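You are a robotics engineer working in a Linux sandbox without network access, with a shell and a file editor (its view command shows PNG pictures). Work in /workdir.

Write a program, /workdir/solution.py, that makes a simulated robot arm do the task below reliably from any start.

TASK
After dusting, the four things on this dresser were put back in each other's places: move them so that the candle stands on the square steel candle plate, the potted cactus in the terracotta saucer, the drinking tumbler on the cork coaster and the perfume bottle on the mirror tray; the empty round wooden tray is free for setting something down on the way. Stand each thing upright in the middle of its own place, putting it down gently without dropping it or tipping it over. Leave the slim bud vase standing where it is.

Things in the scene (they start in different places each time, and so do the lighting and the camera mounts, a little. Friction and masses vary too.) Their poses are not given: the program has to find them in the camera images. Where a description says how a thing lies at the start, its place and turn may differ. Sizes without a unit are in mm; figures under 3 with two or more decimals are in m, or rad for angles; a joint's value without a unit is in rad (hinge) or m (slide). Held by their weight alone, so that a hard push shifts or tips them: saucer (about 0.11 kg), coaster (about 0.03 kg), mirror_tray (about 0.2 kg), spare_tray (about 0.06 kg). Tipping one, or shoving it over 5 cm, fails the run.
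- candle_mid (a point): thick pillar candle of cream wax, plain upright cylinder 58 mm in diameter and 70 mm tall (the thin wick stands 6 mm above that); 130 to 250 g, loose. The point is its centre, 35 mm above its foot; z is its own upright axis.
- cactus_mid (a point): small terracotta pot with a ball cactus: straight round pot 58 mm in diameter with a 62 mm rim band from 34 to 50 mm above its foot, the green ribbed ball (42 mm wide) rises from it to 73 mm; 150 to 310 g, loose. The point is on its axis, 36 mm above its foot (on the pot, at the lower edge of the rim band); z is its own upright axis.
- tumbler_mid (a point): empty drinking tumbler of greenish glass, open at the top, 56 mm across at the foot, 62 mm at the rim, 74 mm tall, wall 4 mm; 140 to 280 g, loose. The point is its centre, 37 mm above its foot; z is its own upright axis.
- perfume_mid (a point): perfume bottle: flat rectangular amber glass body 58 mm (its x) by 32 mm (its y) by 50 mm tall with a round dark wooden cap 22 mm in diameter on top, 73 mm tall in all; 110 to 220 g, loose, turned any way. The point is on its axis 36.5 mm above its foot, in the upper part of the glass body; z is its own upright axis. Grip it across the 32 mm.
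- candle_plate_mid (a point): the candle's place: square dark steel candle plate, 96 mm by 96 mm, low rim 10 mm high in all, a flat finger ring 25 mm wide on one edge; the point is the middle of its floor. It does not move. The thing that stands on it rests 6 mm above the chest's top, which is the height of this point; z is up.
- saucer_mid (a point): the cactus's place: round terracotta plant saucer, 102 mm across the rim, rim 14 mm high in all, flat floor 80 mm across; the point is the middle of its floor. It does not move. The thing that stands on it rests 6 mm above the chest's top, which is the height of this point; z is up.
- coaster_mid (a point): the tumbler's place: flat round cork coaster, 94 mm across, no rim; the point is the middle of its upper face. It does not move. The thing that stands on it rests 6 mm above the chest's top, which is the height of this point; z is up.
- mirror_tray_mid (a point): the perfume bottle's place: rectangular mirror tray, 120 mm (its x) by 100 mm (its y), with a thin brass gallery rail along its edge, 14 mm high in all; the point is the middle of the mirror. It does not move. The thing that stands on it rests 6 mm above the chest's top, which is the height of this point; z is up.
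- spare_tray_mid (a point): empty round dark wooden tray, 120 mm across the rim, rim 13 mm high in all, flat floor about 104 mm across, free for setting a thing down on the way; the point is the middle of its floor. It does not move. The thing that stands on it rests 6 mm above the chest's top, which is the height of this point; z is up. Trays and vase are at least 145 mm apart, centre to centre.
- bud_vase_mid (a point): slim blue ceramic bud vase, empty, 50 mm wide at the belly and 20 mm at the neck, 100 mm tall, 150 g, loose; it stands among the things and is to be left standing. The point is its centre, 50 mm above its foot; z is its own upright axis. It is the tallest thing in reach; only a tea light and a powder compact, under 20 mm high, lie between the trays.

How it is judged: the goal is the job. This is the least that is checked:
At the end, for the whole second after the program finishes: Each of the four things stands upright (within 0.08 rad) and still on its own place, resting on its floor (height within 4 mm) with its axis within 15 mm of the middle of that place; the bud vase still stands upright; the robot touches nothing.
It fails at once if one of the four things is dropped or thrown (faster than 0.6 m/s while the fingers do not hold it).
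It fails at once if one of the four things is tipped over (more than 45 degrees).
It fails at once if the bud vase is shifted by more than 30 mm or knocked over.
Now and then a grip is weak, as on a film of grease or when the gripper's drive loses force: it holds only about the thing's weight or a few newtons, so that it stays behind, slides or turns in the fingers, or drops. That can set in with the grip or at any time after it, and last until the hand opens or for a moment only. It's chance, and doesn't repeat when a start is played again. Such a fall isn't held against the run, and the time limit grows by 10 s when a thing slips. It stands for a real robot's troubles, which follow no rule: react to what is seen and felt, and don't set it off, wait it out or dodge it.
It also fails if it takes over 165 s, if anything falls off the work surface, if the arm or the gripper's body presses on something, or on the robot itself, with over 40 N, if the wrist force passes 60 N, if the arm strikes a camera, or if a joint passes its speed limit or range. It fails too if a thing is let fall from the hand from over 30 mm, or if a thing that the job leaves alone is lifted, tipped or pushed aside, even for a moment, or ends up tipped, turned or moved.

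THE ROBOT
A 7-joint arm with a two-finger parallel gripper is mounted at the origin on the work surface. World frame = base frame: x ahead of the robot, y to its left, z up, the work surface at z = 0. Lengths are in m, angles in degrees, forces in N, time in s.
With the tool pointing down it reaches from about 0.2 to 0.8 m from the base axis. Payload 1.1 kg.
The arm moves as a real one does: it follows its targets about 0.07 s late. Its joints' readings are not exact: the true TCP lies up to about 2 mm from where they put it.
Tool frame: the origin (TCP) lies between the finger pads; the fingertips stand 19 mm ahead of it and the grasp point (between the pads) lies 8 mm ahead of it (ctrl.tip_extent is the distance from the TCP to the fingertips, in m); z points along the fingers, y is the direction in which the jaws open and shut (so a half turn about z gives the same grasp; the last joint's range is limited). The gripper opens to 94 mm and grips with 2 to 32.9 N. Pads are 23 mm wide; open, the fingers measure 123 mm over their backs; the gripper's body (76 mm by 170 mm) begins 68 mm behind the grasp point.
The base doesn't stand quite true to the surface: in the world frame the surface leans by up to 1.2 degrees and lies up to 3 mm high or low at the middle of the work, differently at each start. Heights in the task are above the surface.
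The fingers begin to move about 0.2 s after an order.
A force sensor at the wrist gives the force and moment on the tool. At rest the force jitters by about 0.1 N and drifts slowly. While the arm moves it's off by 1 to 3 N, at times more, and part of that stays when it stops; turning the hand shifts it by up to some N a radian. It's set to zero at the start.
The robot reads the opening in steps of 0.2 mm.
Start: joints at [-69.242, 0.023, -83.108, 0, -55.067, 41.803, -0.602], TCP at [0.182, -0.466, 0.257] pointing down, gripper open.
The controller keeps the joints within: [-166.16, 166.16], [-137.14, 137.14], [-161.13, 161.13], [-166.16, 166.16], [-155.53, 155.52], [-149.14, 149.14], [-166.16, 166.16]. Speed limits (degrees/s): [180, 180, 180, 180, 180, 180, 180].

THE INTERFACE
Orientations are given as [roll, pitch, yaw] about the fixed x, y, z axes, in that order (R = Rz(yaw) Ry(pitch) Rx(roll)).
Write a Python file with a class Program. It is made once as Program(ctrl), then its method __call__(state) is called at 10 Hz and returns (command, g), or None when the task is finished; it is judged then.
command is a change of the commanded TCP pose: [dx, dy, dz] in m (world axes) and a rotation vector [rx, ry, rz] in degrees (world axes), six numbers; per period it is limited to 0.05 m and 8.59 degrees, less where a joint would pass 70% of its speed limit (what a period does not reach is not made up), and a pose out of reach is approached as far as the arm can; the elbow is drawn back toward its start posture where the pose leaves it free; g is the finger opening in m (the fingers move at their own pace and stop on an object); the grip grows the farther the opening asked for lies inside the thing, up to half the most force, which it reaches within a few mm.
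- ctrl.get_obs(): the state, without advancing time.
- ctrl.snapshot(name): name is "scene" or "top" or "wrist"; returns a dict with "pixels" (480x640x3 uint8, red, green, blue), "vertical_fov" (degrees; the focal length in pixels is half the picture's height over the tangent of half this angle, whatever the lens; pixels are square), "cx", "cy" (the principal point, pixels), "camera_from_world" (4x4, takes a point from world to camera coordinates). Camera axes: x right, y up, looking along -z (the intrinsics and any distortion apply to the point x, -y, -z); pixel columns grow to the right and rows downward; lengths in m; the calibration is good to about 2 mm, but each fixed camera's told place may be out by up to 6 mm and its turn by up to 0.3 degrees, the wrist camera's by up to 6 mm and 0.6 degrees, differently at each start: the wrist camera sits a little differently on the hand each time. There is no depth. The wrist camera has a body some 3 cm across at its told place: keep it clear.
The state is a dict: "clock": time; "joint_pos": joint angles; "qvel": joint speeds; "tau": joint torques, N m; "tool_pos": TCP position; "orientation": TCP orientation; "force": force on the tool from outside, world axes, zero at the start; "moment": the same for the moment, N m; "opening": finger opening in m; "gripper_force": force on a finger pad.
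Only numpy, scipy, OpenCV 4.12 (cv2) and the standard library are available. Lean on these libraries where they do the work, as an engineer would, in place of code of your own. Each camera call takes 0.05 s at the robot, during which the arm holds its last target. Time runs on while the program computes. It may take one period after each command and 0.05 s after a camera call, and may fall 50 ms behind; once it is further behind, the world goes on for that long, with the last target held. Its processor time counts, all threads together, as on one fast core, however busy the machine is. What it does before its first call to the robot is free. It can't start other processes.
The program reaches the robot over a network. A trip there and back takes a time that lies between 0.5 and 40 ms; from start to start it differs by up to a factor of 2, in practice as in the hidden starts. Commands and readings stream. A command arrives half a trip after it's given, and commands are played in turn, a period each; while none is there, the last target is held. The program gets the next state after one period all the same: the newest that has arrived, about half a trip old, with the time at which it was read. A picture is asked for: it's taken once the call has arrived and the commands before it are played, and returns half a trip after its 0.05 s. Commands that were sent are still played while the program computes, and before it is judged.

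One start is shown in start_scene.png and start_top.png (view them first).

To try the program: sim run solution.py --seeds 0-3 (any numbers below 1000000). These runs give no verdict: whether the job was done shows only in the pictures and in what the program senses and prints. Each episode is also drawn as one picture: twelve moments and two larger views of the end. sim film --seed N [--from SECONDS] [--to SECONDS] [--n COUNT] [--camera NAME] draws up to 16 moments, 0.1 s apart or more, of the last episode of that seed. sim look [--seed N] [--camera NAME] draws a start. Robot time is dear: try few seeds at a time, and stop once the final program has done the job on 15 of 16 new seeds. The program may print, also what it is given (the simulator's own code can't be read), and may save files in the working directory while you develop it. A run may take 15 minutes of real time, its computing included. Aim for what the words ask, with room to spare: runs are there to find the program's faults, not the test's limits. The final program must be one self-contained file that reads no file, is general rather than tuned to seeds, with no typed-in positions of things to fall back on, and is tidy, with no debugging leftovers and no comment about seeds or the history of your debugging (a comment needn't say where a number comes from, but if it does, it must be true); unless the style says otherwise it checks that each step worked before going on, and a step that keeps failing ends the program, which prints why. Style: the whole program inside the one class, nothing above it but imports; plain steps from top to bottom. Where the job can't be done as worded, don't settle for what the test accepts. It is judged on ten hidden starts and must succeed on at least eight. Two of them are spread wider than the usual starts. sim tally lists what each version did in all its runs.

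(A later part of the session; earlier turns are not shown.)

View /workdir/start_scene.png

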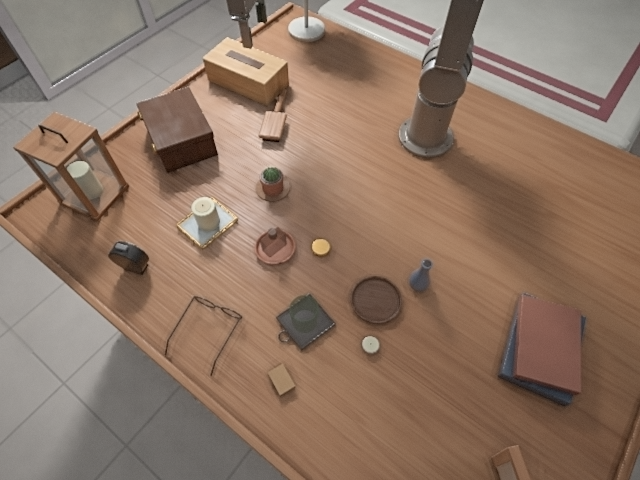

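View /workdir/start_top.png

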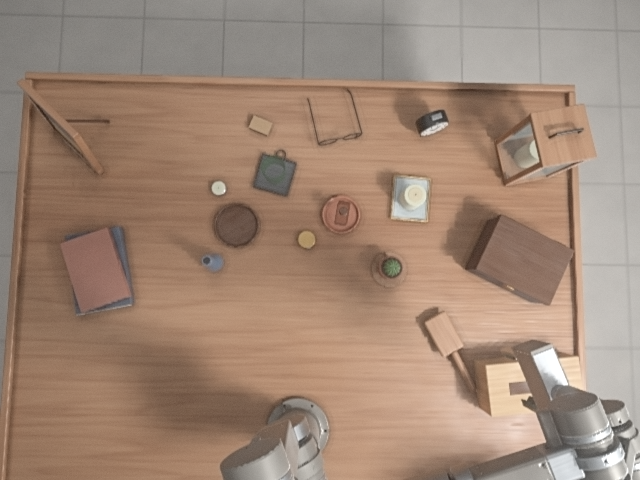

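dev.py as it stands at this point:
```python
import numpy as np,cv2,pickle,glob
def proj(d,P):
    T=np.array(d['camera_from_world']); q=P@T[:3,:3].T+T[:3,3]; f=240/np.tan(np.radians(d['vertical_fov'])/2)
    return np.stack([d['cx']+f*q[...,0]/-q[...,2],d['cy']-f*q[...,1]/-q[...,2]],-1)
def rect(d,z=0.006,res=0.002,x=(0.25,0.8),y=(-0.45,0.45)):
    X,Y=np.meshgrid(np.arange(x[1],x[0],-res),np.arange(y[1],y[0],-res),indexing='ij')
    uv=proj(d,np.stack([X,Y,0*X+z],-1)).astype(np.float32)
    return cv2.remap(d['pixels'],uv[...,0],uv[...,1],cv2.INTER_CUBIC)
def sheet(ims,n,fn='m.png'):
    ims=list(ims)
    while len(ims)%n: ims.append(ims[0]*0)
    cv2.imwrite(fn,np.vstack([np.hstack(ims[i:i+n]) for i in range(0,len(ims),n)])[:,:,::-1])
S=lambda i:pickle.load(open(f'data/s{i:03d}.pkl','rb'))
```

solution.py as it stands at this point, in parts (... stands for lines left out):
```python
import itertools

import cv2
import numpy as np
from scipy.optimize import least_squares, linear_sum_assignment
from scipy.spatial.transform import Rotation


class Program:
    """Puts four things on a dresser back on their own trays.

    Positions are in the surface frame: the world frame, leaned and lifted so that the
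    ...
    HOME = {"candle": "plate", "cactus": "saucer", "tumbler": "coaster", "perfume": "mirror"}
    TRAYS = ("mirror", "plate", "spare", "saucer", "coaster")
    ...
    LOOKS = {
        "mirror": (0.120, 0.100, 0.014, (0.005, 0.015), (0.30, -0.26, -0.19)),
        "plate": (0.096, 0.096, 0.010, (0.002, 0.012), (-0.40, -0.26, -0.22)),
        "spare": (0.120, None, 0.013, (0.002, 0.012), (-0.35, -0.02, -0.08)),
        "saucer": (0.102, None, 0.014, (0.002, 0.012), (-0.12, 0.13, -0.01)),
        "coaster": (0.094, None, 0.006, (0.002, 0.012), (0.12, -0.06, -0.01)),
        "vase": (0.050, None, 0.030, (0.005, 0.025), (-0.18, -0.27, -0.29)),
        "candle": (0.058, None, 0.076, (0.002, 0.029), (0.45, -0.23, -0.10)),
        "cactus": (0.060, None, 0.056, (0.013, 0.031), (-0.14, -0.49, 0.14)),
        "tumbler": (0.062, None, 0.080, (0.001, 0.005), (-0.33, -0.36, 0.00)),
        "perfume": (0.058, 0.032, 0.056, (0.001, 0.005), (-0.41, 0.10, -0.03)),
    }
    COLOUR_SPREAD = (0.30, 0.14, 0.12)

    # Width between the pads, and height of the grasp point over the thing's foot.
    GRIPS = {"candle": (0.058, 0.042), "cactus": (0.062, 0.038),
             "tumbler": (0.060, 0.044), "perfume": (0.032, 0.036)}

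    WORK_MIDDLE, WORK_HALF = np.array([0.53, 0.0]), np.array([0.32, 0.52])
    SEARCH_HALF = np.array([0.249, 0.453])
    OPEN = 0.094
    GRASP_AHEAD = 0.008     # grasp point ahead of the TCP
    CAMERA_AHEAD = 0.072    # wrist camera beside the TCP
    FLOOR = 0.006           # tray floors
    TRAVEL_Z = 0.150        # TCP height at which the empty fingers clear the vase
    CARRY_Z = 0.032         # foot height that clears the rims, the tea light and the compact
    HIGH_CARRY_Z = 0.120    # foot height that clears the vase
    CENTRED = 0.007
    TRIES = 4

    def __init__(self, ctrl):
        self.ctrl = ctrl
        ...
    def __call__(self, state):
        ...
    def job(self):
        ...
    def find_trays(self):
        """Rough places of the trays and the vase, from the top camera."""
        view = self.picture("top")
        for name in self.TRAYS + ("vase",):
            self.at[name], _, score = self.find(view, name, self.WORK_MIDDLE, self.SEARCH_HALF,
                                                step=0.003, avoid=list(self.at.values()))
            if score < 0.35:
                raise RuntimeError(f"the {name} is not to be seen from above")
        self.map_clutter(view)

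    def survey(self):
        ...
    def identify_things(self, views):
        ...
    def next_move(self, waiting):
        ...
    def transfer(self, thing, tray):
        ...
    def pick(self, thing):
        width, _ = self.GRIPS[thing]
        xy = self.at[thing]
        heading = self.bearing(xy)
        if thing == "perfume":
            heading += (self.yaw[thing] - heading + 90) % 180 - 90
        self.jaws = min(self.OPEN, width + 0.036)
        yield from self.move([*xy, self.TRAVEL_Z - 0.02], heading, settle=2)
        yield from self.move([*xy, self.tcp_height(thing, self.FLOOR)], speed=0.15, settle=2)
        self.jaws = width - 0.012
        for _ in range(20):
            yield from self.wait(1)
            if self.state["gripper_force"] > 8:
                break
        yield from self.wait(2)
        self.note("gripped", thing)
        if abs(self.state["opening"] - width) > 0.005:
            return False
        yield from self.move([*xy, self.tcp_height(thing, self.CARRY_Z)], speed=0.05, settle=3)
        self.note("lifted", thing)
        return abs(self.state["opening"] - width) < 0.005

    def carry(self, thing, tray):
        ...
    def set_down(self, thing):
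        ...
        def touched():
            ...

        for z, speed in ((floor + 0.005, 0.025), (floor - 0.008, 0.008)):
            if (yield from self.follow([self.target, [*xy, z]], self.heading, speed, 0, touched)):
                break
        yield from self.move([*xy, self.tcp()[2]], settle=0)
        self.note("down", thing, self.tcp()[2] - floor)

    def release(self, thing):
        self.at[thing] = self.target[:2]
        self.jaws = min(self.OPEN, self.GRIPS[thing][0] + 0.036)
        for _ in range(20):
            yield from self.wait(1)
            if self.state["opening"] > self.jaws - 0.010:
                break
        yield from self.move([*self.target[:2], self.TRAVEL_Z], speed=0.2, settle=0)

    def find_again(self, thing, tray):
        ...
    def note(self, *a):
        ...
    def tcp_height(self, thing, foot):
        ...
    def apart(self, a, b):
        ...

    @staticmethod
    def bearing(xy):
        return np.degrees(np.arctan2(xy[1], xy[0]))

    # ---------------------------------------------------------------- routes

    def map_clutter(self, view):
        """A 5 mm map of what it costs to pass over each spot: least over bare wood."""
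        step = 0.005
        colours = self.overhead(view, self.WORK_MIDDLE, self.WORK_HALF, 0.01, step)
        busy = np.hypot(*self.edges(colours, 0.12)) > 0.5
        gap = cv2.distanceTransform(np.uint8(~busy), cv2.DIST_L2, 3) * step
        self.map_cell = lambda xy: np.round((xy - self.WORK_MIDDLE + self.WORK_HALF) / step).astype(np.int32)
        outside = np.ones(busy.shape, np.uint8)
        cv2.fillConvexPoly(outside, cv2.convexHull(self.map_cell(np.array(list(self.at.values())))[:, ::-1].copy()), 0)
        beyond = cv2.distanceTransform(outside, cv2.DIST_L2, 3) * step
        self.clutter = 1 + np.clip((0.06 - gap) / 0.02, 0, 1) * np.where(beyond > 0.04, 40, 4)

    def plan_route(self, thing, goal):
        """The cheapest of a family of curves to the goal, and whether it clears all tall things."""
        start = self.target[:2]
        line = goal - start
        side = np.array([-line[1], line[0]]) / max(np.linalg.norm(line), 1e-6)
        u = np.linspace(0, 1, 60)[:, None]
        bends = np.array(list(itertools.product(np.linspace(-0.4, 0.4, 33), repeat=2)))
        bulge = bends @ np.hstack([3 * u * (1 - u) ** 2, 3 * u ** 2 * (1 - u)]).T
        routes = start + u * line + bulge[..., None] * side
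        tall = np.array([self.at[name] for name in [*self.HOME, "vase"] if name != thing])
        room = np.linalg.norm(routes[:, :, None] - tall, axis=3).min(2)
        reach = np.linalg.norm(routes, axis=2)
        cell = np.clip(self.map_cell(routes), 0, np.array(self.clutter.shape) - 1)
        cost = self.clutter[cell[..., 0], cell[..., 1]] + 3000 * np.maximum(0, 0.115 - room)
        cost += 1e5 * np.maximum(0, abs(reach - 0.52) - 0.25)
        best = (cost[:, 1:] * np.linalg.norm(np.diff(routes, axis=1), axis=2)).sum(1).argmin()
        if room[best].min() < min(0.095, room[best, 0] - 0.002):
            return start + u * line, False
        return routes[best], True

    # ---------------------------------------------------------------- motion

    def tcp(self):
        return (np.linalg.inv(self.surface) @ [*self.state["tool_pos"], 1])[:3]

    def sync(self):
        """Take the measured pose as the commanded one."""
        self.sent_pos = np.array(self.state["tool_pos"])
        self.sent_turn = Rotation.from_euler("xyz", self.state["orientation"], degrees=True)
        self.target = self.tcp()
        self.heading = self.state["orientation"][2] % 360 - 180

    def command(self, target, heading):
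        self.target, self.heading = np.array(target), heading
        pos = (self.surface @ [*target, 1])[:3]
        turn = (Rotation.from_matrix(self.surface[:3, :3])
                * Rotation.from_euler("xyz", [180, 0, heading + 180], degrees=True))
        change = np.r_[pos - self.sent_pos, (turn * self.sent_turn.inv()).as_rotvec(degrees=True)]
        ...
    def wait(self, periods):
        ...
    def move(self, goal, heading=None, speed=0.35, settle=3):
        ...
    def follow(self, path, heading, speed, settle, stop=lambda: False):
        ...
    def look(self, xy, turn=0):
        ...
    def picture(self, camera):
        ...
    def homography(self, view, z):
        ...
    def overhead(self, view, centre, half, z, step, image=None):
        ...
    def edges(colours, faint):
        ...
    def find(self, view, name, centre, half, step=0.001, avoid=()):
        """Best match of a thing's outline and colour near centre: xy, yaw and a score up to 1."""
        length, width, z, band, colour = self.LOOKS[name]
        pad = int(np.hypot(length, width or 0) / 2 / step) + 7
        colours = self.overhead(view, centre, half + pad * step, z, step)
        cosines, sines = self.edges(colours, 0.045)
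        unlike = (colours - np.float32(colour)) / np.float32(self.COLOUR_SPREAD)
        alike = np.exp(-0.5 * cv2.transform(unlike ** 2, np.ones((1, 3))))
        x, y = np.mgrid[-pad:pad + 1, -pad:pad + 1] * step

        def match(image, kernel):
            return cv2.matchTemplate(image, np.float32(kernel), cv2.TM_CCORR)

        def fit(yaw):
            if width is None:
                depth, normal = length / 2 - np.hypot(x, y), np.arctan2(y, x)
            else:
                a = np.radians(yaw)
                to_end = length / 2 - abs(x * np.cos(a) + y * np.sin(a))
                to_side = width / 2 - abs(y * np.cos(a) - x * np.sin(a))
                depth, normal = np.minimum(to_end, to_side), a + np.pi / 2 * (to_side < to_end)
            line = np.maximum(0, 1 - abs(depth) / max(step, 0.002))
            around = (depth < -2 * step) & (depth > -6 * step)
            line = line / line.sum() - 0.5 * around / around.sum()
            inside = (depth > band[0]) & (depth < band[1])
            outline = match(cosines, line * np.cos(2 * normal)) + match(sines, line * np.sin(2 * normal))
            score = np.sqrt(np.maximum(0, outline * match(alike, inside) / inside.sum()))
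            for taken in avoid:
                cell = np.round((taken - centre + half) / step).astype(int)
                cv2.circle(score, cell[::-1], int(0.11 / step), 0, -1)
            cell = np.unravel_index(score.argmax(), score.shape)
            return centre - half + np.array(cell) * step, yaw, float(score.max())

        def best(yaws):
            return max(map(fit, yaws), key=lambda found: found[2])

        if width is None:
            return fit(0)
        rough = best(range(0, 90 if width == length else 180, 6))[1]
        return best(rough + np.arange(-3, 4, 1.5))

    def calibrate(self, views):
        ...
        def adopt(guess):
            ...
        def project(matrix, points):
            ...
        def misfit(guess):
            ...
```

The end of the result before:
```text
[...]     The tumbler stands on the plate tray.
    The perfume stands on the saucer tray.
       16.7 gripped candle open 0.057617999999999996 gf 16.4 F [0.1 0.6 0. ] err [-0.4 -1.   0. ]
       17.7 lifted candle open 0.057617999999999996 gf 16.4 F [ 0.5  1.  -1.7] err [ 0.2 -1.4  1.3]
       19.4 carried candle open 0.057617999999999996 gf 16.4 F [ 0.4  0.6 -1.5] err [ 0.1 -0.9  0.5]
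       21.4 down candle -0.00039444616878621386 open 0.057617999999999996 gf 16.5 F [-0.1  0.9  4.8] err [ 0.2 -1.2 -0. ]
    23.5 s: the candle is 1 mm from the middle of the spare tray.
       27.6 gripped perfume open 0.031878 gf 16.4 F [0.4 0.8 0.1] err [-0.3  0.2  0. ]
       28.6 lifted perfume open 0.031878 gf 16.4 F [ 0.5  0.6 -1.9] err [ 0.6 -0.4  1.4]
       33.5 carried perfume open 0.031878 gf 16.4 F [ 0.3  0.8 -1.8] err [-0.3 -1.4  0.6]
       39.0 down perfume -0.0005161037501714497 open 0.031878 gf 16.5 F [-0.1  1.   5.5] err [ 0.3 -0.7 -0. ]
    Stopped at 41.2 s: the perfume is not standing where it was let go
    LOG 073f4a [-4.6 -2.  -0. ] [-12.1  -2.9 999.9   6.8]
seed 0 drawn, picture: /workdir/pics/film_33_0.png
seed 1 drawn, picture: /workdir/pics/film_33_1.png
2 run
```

```bash
cd /workdir; python3 -c "
from dev import *
ims=[]
for i in (0,1):
  R=pickle.load(open(f'data/r{i:03d}.pkl','rb'))
  for d in R['P'][8:]:
    im=d['pixels'][90:400,160:480].copy();cv2.putText(im,f\"{d['t']:.1f} {d.get('note',('',''))[:2]}\",(3,15),0,.5,(255,255,255));ims.append(im)
sheet(ims,5)
"
```

View /workdir/m.png

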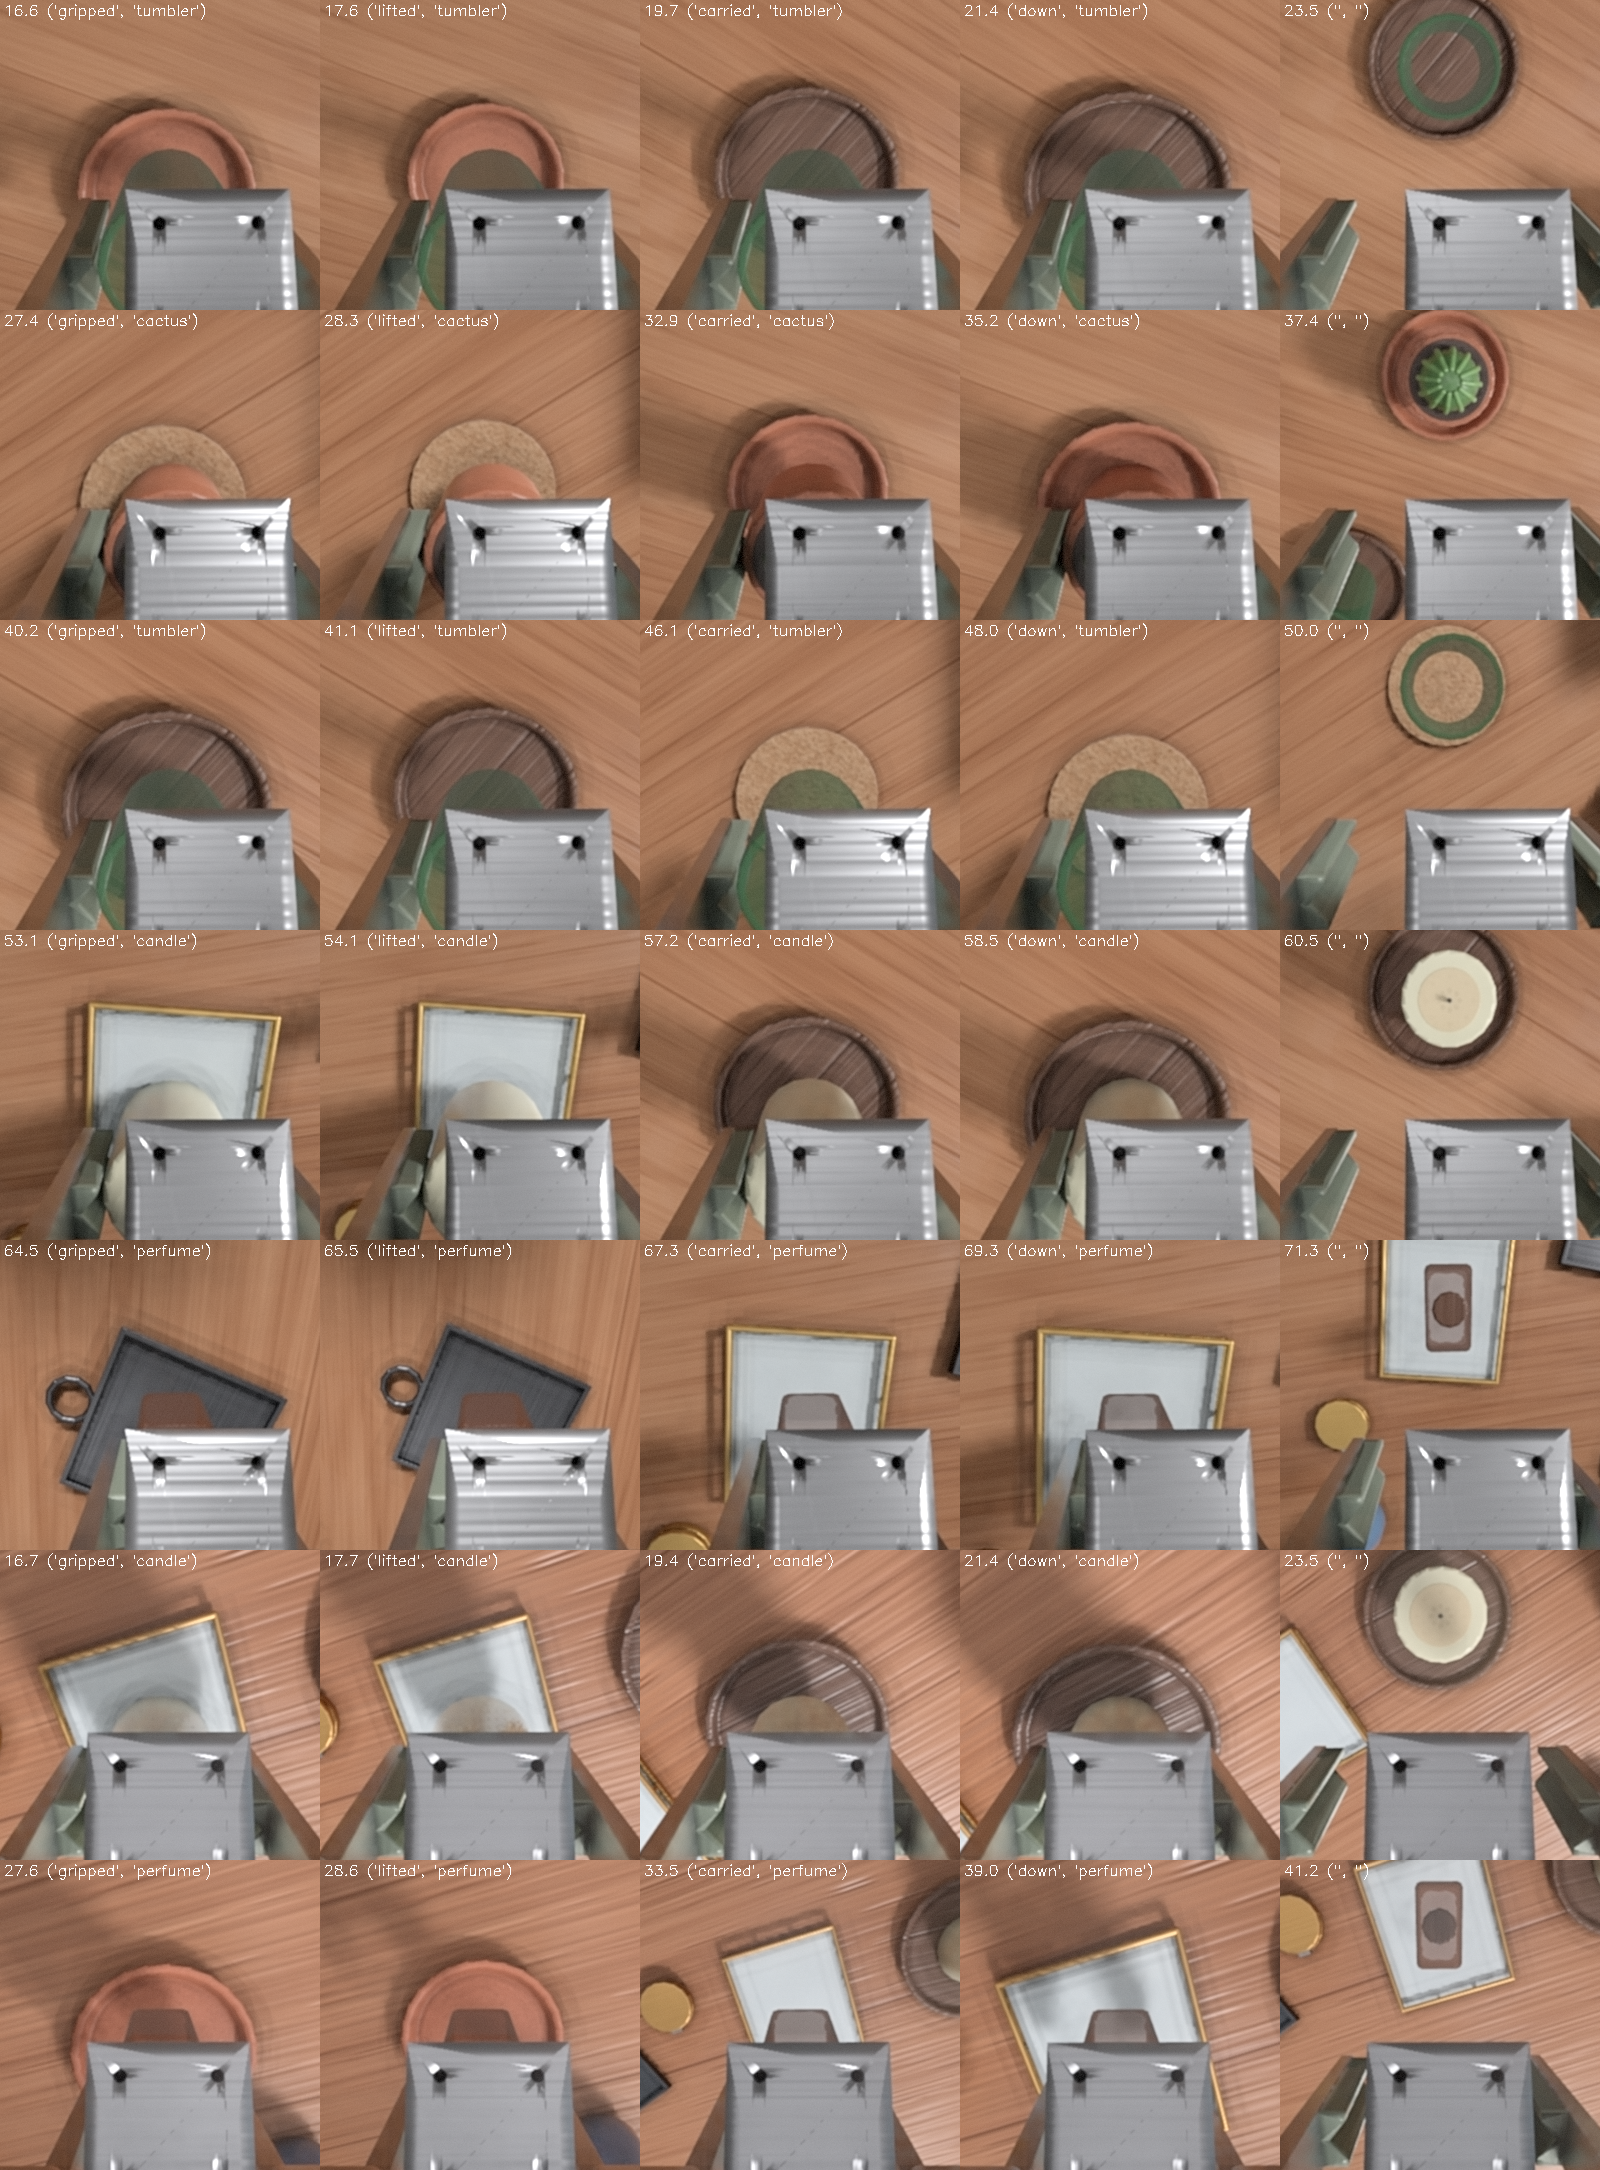

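```bash
cd /workdir; python3 -c "import matplotlib" ; cat > pl.py <<'E'
import sys,pickle,numpy as np,cv2
def plot(i,t0=0,t1=999):
    L=[l for l in pickle.load(open(f'data/r{i:03d}.pkl','rb'))['L'] if t0<=l['clock']<=t1];t=np.array([l['clock'] for l in L]);W=1900
    im=np.full((480,W,3),255,np.uint8);X=(t-t[0])/(t[-1]-t[0])*(W-1)
    for k in range(-4,7): cv2.line(im,(0,300-k*30),(W,300-k*30),(225,)*3 if k else (150,)*3)
    for s in range(int(t[0])+1,int(t[-1])+1,2 if t[-1]-t[0]>30 else 1):
        x=int((s-t[0])/(t[-1]-t[0])*W);cv2.line(im,(x,0),(x,480),(235,)*3);cv2.putText(im,str(s),(x,475),0,.35,(0,0,0))
    def c(y,col): cv2.polylines(im,[np.c_[X,y].astype(np.int32)],False,col,1,cv2.LINE_AA)
    F=np.array([l['force'] for l in L])
    c(300-F[:,0]*30,(255,200,150));c(300-F[:,1]*30,(150,220,150));c(300-F[:,2]*30,(0,0,255))
    c(460-np.array([l['tcp'][2] for l in L])*1000,(0,0,0));c(130-np.array([l['opening'] for l in L])*1300,(255,0,0));c(130-np.array([l['gripper_force'] for l in L])*4,(200,0,200))
    cv2.putText(im,f'seed {i}',(5,15),0,.5,(0,0,0));return im
cv2.imwrite('m.png',np.vstack([plot(*map(int,a.split(':'))) for a in sys.argv[1:]]))
E
python3 pl.py 0 1
```

View /workdir/m.png

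```text
Traceback (most recent call last):
  File "<string>", line 1, in <module>
    import matplotlib
ModuleNotFoundError: No module named 'matplotlib'
```

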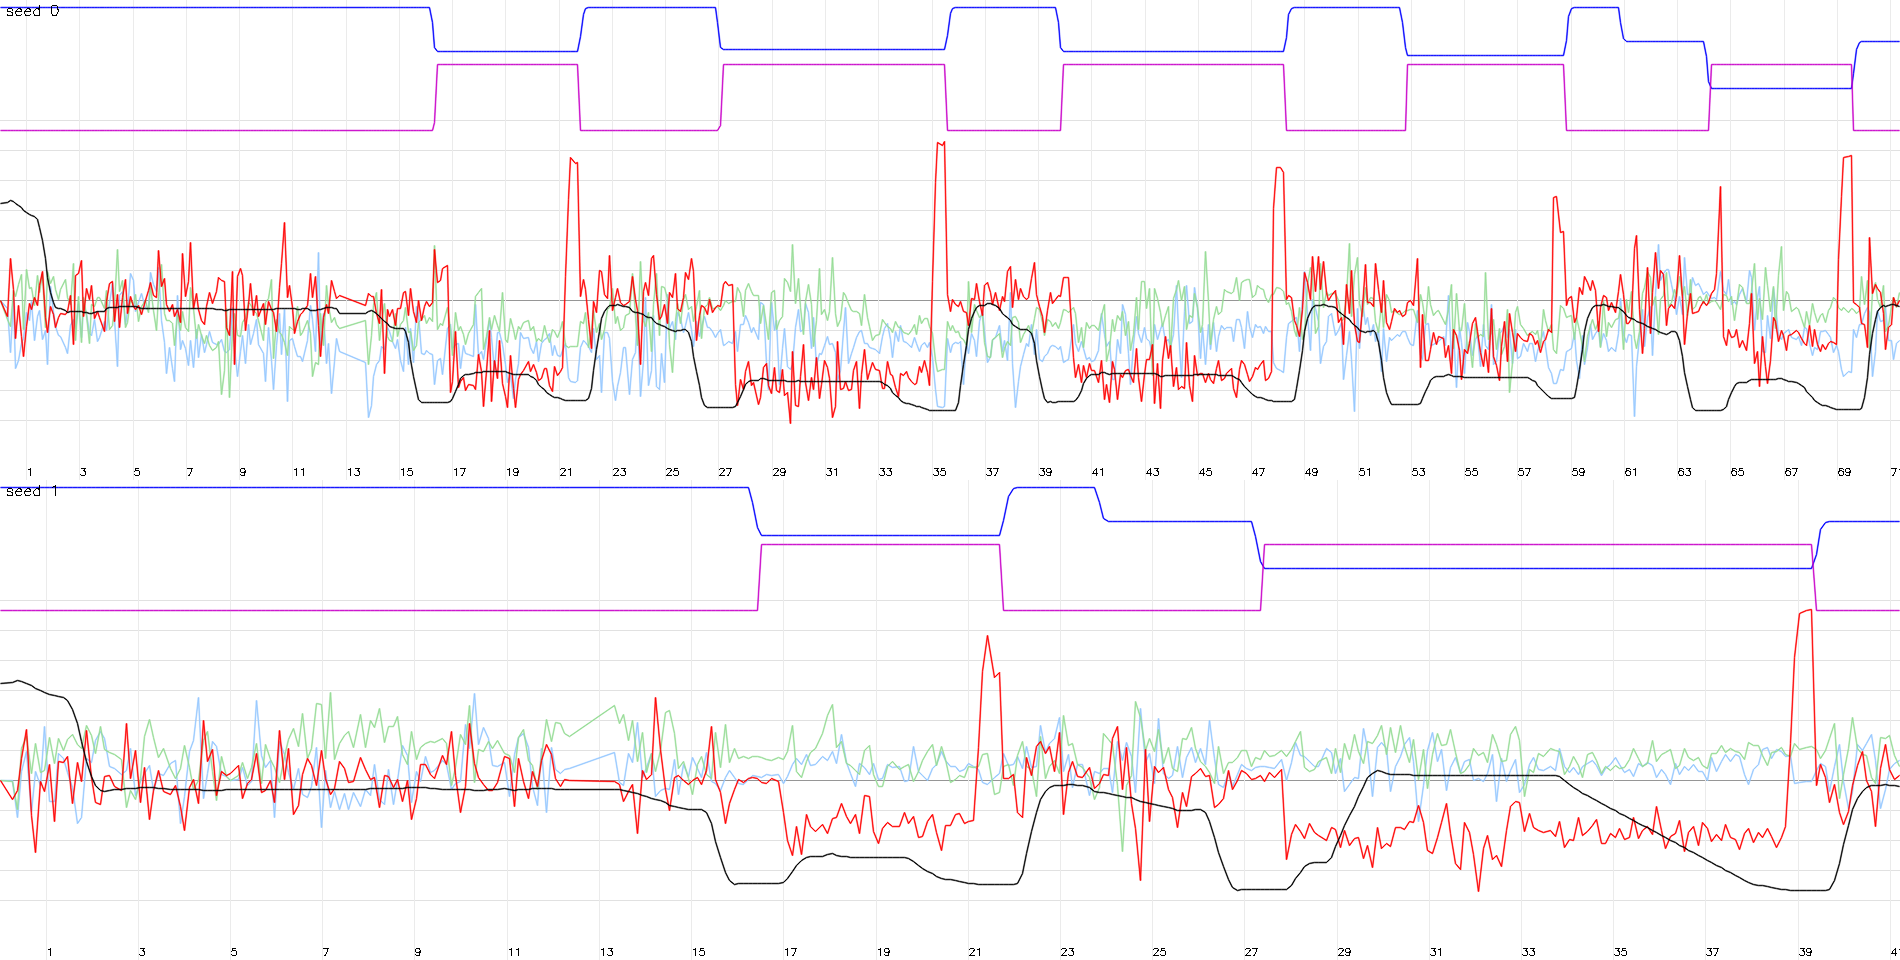

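```bash
cd /workdir; python3 - <<'E'
import re
s=open('solution.py').read()
def sub(a,b,new):
    global s
    i=s.index(a);j=s.index(b,i);s=s[:i]+new+s[j:]
s=s.replace("from scipy.optimize","from scipy.ndimage import gaussian_filter1d\nfrom scipy.optimize").replace("from scipy.spatial","from scipy.sparse import diags\nfrom scipy.sparse.csgraph import dijkstra\nfrom scipy.spatial")
s=s.replace("(-0.41, 0.10, -0.03)","(-0.35, 0.02, -0.06)").replace("""    COLOUR_SPREAD = (0.30, 0.14, 0.12)
""","""    COLOUR_SPREAD = np.float32([0.30, 0.14, 0.12])
    GLASS = ("tumbler", "perfume")      # these take on some of the colour of what is under them
""").replace("/ np.float32(self.COLOUR_SPREAD)","/ (self.COLOUR_SPREAD * (1.5 if name in self.GLASS else 1))")
sub('    GRIPS =','    WORK_MIDDLE','''    GRIPS = {"candle": (0.058, 0.050), "cactus": (0.062, 0.041),
             "tumbler": (0.061, 0.054), "perfume": (0.032, 0.037)}

''')
s=s.replace("CARRY_Z = 0.032 ","CARRY_Z = 0.045 ")
sub('        self.jaws = width - 0.012','    def release','''        self.jaws = width - 0.007
        for _ in range(20):
            yield from self.wait(1)
            if self.state["gripper_force"] > 8:
                break
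        yield from self.wait(2)
        self.note("gripped", thing)
        if abs(self.state["opening"] - width) > 0.005:
            return False
        yield from self.move([*xy, self.tcp_height(thing, self.CARRY_Z)], speed=0.05, settle=2)
        self.note("lifted", thing)
        return not self.hand_empty()

    def carry(self, thing, tray):
        route, clear = self.plan_route(thing, self.at[tray])
        z = self.tcp_height(thing, self.CARRY_Z if clear else self.HIGH_CARRY_Z)
        if not clear:
            yield from self.move([*route[0], z], speed=0.1, settle=0)
        path = np.c_[route, np.full(len(route), z)]
        lost = yield from self.follow(path, self.bearing(route[-1]), 0.13, 3, self.hand_empty)
        self.note("carried", thing, clear)
        return not lost

    def set_down(self, thing):
        xy, floor = self.target[:2], self.tcp_height(thing, self.FLOOR)
        load = self.state["force"][2]

        def touched():
            return self.state["force"][2] - load > 3.5 or self.hand_empty()

        for z, speed in ((floor + 0.005, 0.022), (floor - 0.010, 0.008)):
            if (yield from self.follow([self.target, [*xy, z]], self.heading, speed, 0, touched)):
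                break
        yield from self.move([*xy, self.tcp()[2]], settle=0)
        self.note("down", thing, round(1e3*(self.tcp()[2] - floor),1))

    def hand_empty(self):
        return self.state["opening"] < self.jaws + 0.002

''')
sub('    def map_clutter','    # ---------------------------------------------------------------- motion','''    def map_clutter(self, view):
        """A map of what it costs to carry a thing over each spot: least over bare wood,
        most near whatever lies outside the group of trays, as its height is unknown."""
        colours = self.overhead(view, self.WORK_MIDDLE, self.WORK_HALF, 0.01, self.CELL)
        bare = np.hypot(*self.edges(colours, 0.12)) < 0.5
        outside = np.ones(bare.shape, np.uint8)
        places = np.int32([self.cell(xy)[::-1] for xy in self.at.values()])
        cv2.fillConvexPoly(outside, cv2.convexHull(places), 0)
        foreign = ~bare & (self.distance_to_zero(outside) > 0.09)
        self.clutter = (1 + 4 * np.clip((0.055 - self.distance_to_zero(bare)) / 0.02, 0, 1)
                        + 30 * np.clip((0.075 - self.distance_to_zero(~foreign)) / 0.03, 0, 1))

    def plan_route(self, thing, goal):
        """The cheapest way across the map to the goal, and whether it clears all tall things."""
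        start = self.target[:2]
        spots = self.WORK_MIDDLE - self.WORK_HALF + self.CELL * np.argwhere(self.clutter)
        tall = np.array([self.at[name] for name in [*self.HOME, "vase"] if name != thing])

        def room(points):
            return np.linalg.norm(points[:, None] - tall, axis=2).min(1)

        out_of_reach = abs(np.linalg.norm(spots, axis=1) - 0.515) > 0.255
        cost = self.clutter.ravel() + 1000 * out_of_reach + 0.05 * np.maximum(0, 120 - 1000 * room(spots)) ** 2
        cost.reshape(self.clutter.shape)[:, [0, 1, -2, -1]] = 1e6
        hops = [(0, 1), (1, -2), (1, -1), (1, 0), (1, 1), (1, 2), (2, -1), (2, 1)]
        offsets = [i * self.clutter.shape[1] + j for i, j in hops]
        graph = diags([np.hypot(*hop) * (cost[:-k] + cost[k:]) for hop, k in zip(hops, offsets)], offsets)
        first, last = (np.linalg.norm(spots - xy, axis=1).argmin() for xy in (start, goal))
        _, towards_goal = dijkstra(graph, directed=False, indices=last, return_predecessors=True)
        nodes = [first]
        while nodes[-1] != last:
            nodes.append(towards_goal[nodes[-1]])
        route = gaussian_filter1d(np.vstack([start, spots[nodes], goal]), 2.5, axis=0, mode="nearest")
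        route = np.vstack([start, route, goal])
        if room(route).min() < min(0.090, room(route)[0] - 0.003):
            return np.array([start, goal]), False
        return route, True

    def cell(self, xy):
        return np.round((xy - self.WORK_MIDDLE + self.WORK_HALF) / self.CELL).astype(int)

    def distance_to_zero(self, mask):
        return cv2.distanceTransform(np.uint8(mask), cv2.DIST_L2, 5) * self.CELL

''')
s=s.replace("    OPEN = 0.094","    CELL = 0.005\n    OPEN = 0.094")
open('solution.py','w').write(s)
E
cat > t9.py <<'E'
from dev import *
import time
from solution import Program
class C:
    def snapshot(s,n): return s.d
ims=[]
for i in range(24):
    c=C();c.d=S(i)['top'];p=Program(c);p.find_trays();v=p.picture('top')
    im=cv2.resize(p.overhead(v,p.WORK_MIDDLE,p.WORK_HALF,0.01,.0025,v['pixels']),None,fx=1,fy=1)
    on={}
    for n,ts in (('candle',('mirror','coaster')),('tumbler',('plate','saucer'))):
        t=max(ts,key=lambda t:p.find(v,n,p.at[t],.021,.003)[2]);on[n]=t;on['cactus' if n=='candle' else 'perfume']=[u for u in ts if u!=t][0]
    for n in on: p.at[n]=p.at[on[n]]
    w=list(p.HOME);o=[];k=0
    while w:
        n,t=p.next_move(w);p.target=np.r_[p.at[n],0];t0=time.time();r,ok=p.plan_route(n,p.at[t]);dt=time.time()-t0;p.at[n]=p.at[t]
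        if t==p.HOME[n]: w.remove(n)
        tall=np.array([p.at[m] for m in [*p.HOME,'vase'] if m!=n])
        o.append(f"{ok and 'ok' or 'HIGH'} {np.linalg.norm(np.diff(r,axis=0),axis=1).sum():.2f}/{np.linalg.norm(r[:,None]-tall,axis=2).min():.3f}")
        cv2.polylines(im,[np.int32((r-p.WORK_MIDDLE+p.WORK_HALF)/.0025)[:,::-1].copy()],False,[(255,0,0),(0,255,0),(0,0,255),(255,255,0),(0,255,255),(255,0,255)][k],1,cv2.LINE_AA);k+=1
    print(i,*o,round(dt,2));ims.append(im[::-1,::-1])
sheet(ims,4)
E
python3 t9.py
```

View /workdir/m.png

```text
0 ok 0.23/0.231 ok 0.81/0.117 ok 0.66/0.121 ok 0.66/0.118 ok 0.16/0.203 ok 0.74/0.118 0.01
1 ok 0.15/0.201 ok 0.64/0.112 ok 0.30/0.122 ok 0.20/0.199 ok 0.47/0.123 0.01
2 ok 0.17/0.119 ok 0.54/0.121 ok 0.38/0.139 ok 0.20/0.139 ok 0.31/0.119 ok 0.62/0.118 0.02
3 ok 0.18/0.174 ok 0.52/0.120 ok 0.42/0.163 ok 0.24/0.155 ok 0.45/0.118 ok 0.70/0.119 0.01
4 ok 0.22/0.154 ok 0.16/0.152 ok 0.48/0.119 ok 0.37/0.154 ok 0.45/0.119 ok 0.60/0.119 0.01
5 ok 0.19/0.133 ok 0.13/0.152 ok 0.82/0.119 ok 0.51/0.109 ok 0.61/0.109 0.01
6 ok 0.15/0.173 ok 1.03/0.118 ok 0.25/0.195 ok 0.20/0.223 ok 0.23/0.150 0.02
7 ok 0.20/0.163 ok 0.16/0.157 ok 0.52/0.116 ok 0.31/0.196 ok 0.35/0.138 ok 0.80/0.119 0.01
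8 ok 0.15/0.261 ok 0.68/0.117 ok 0.56/0.120 ok 0.29/0.135 ok 0.40/0.135 ok 0.66/0.120 0.01
9 ok 0.28/0.168 ok 0.17/0.180 ok 0.18/0.168 ok 0.20/0.180 ok 0.98/0.117 0.01
10 ok 0.16/0.176 ok 0.81/0.122 ok 0.27/0.121 ok 0.16/0.199 ok 0.40/0.138 0.01
11 ok 0.15/0.192 ok 0.72/0.113 ok 0.67/0.113 ok 0.18/0.192 ok 0.40/0.119 0.01
12 ok 0.17/0.155 ok 1.18/0.099 ok 0.19/0.125 ok 0.18/0.167 ok 0.20/0.184 ok 0.34/0.119 0.01
13 ok 0.17/0.151 ok 0.43/0.117 ok 1.04/0.114 ok 0.23/0.128 ok 0.24/0.120 ok 0.18/0.144 0.01
14 ok 0.18/0.225 ok 0.59/0.116 ok 0.34/0.180 ok 0.40/0.117 ok 0.50/0.120 ok 0.73/0.117 0.01
15 ok 0.16/0.161 ok 0.89/0.122 ok 1.02/0.120 ok 0.42/0.119 ok 0.36/0.138 ok 0.81/0.120 0.01
16 ok 0.24/0.168 ok 0.17/0.210 ok 0.43/0.119 ok 0.36/0.210 ok 0.29/0.122 ok 0.78/0.108 0.01
17 ok 0.20/0.148 ok 0.80/0.118 ok 0.48/0.118 ok 0.84/0.118 ok 0.26/0.161 0.01
18 ok 0.18/0.135 ok 0.35/0.135 ok 0.46/0.122 ok 0.20/0.174 ok 0.53/0.120 ok 0.92/0.118 0.01
19 ok 0.14/0.204 ok 0.33/0.140 ok 0.42/0.119 ok 0.21/0.141 ok 0.41/0.140 ok 0.71/0.119 0.01
20 ok 0.20/0.118 ok 0.34/0.126 ok 0.27/0.277 ok 0.45/0.136 ok 0.22/0.132 0.01
21 ok 0.19/0.137 ok 0.16/0.181 ok 0.63/0.119 ok 0.43/0.117 ok 0.88/0.120 0.01
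22 ok 0.21/0.146 ok 0.19/0.166 ok 0.44/0.162 ok 0.90/0.119 ok 0.20/0.135 ok 0.53/0.121 0.01
23 ok 0.20/0.210 ok 1.25/0.118 ok 0.91/0.120 ok 0.25/0.124 ok 0.17/0.159 ok 0.50/0.119 0.01
```

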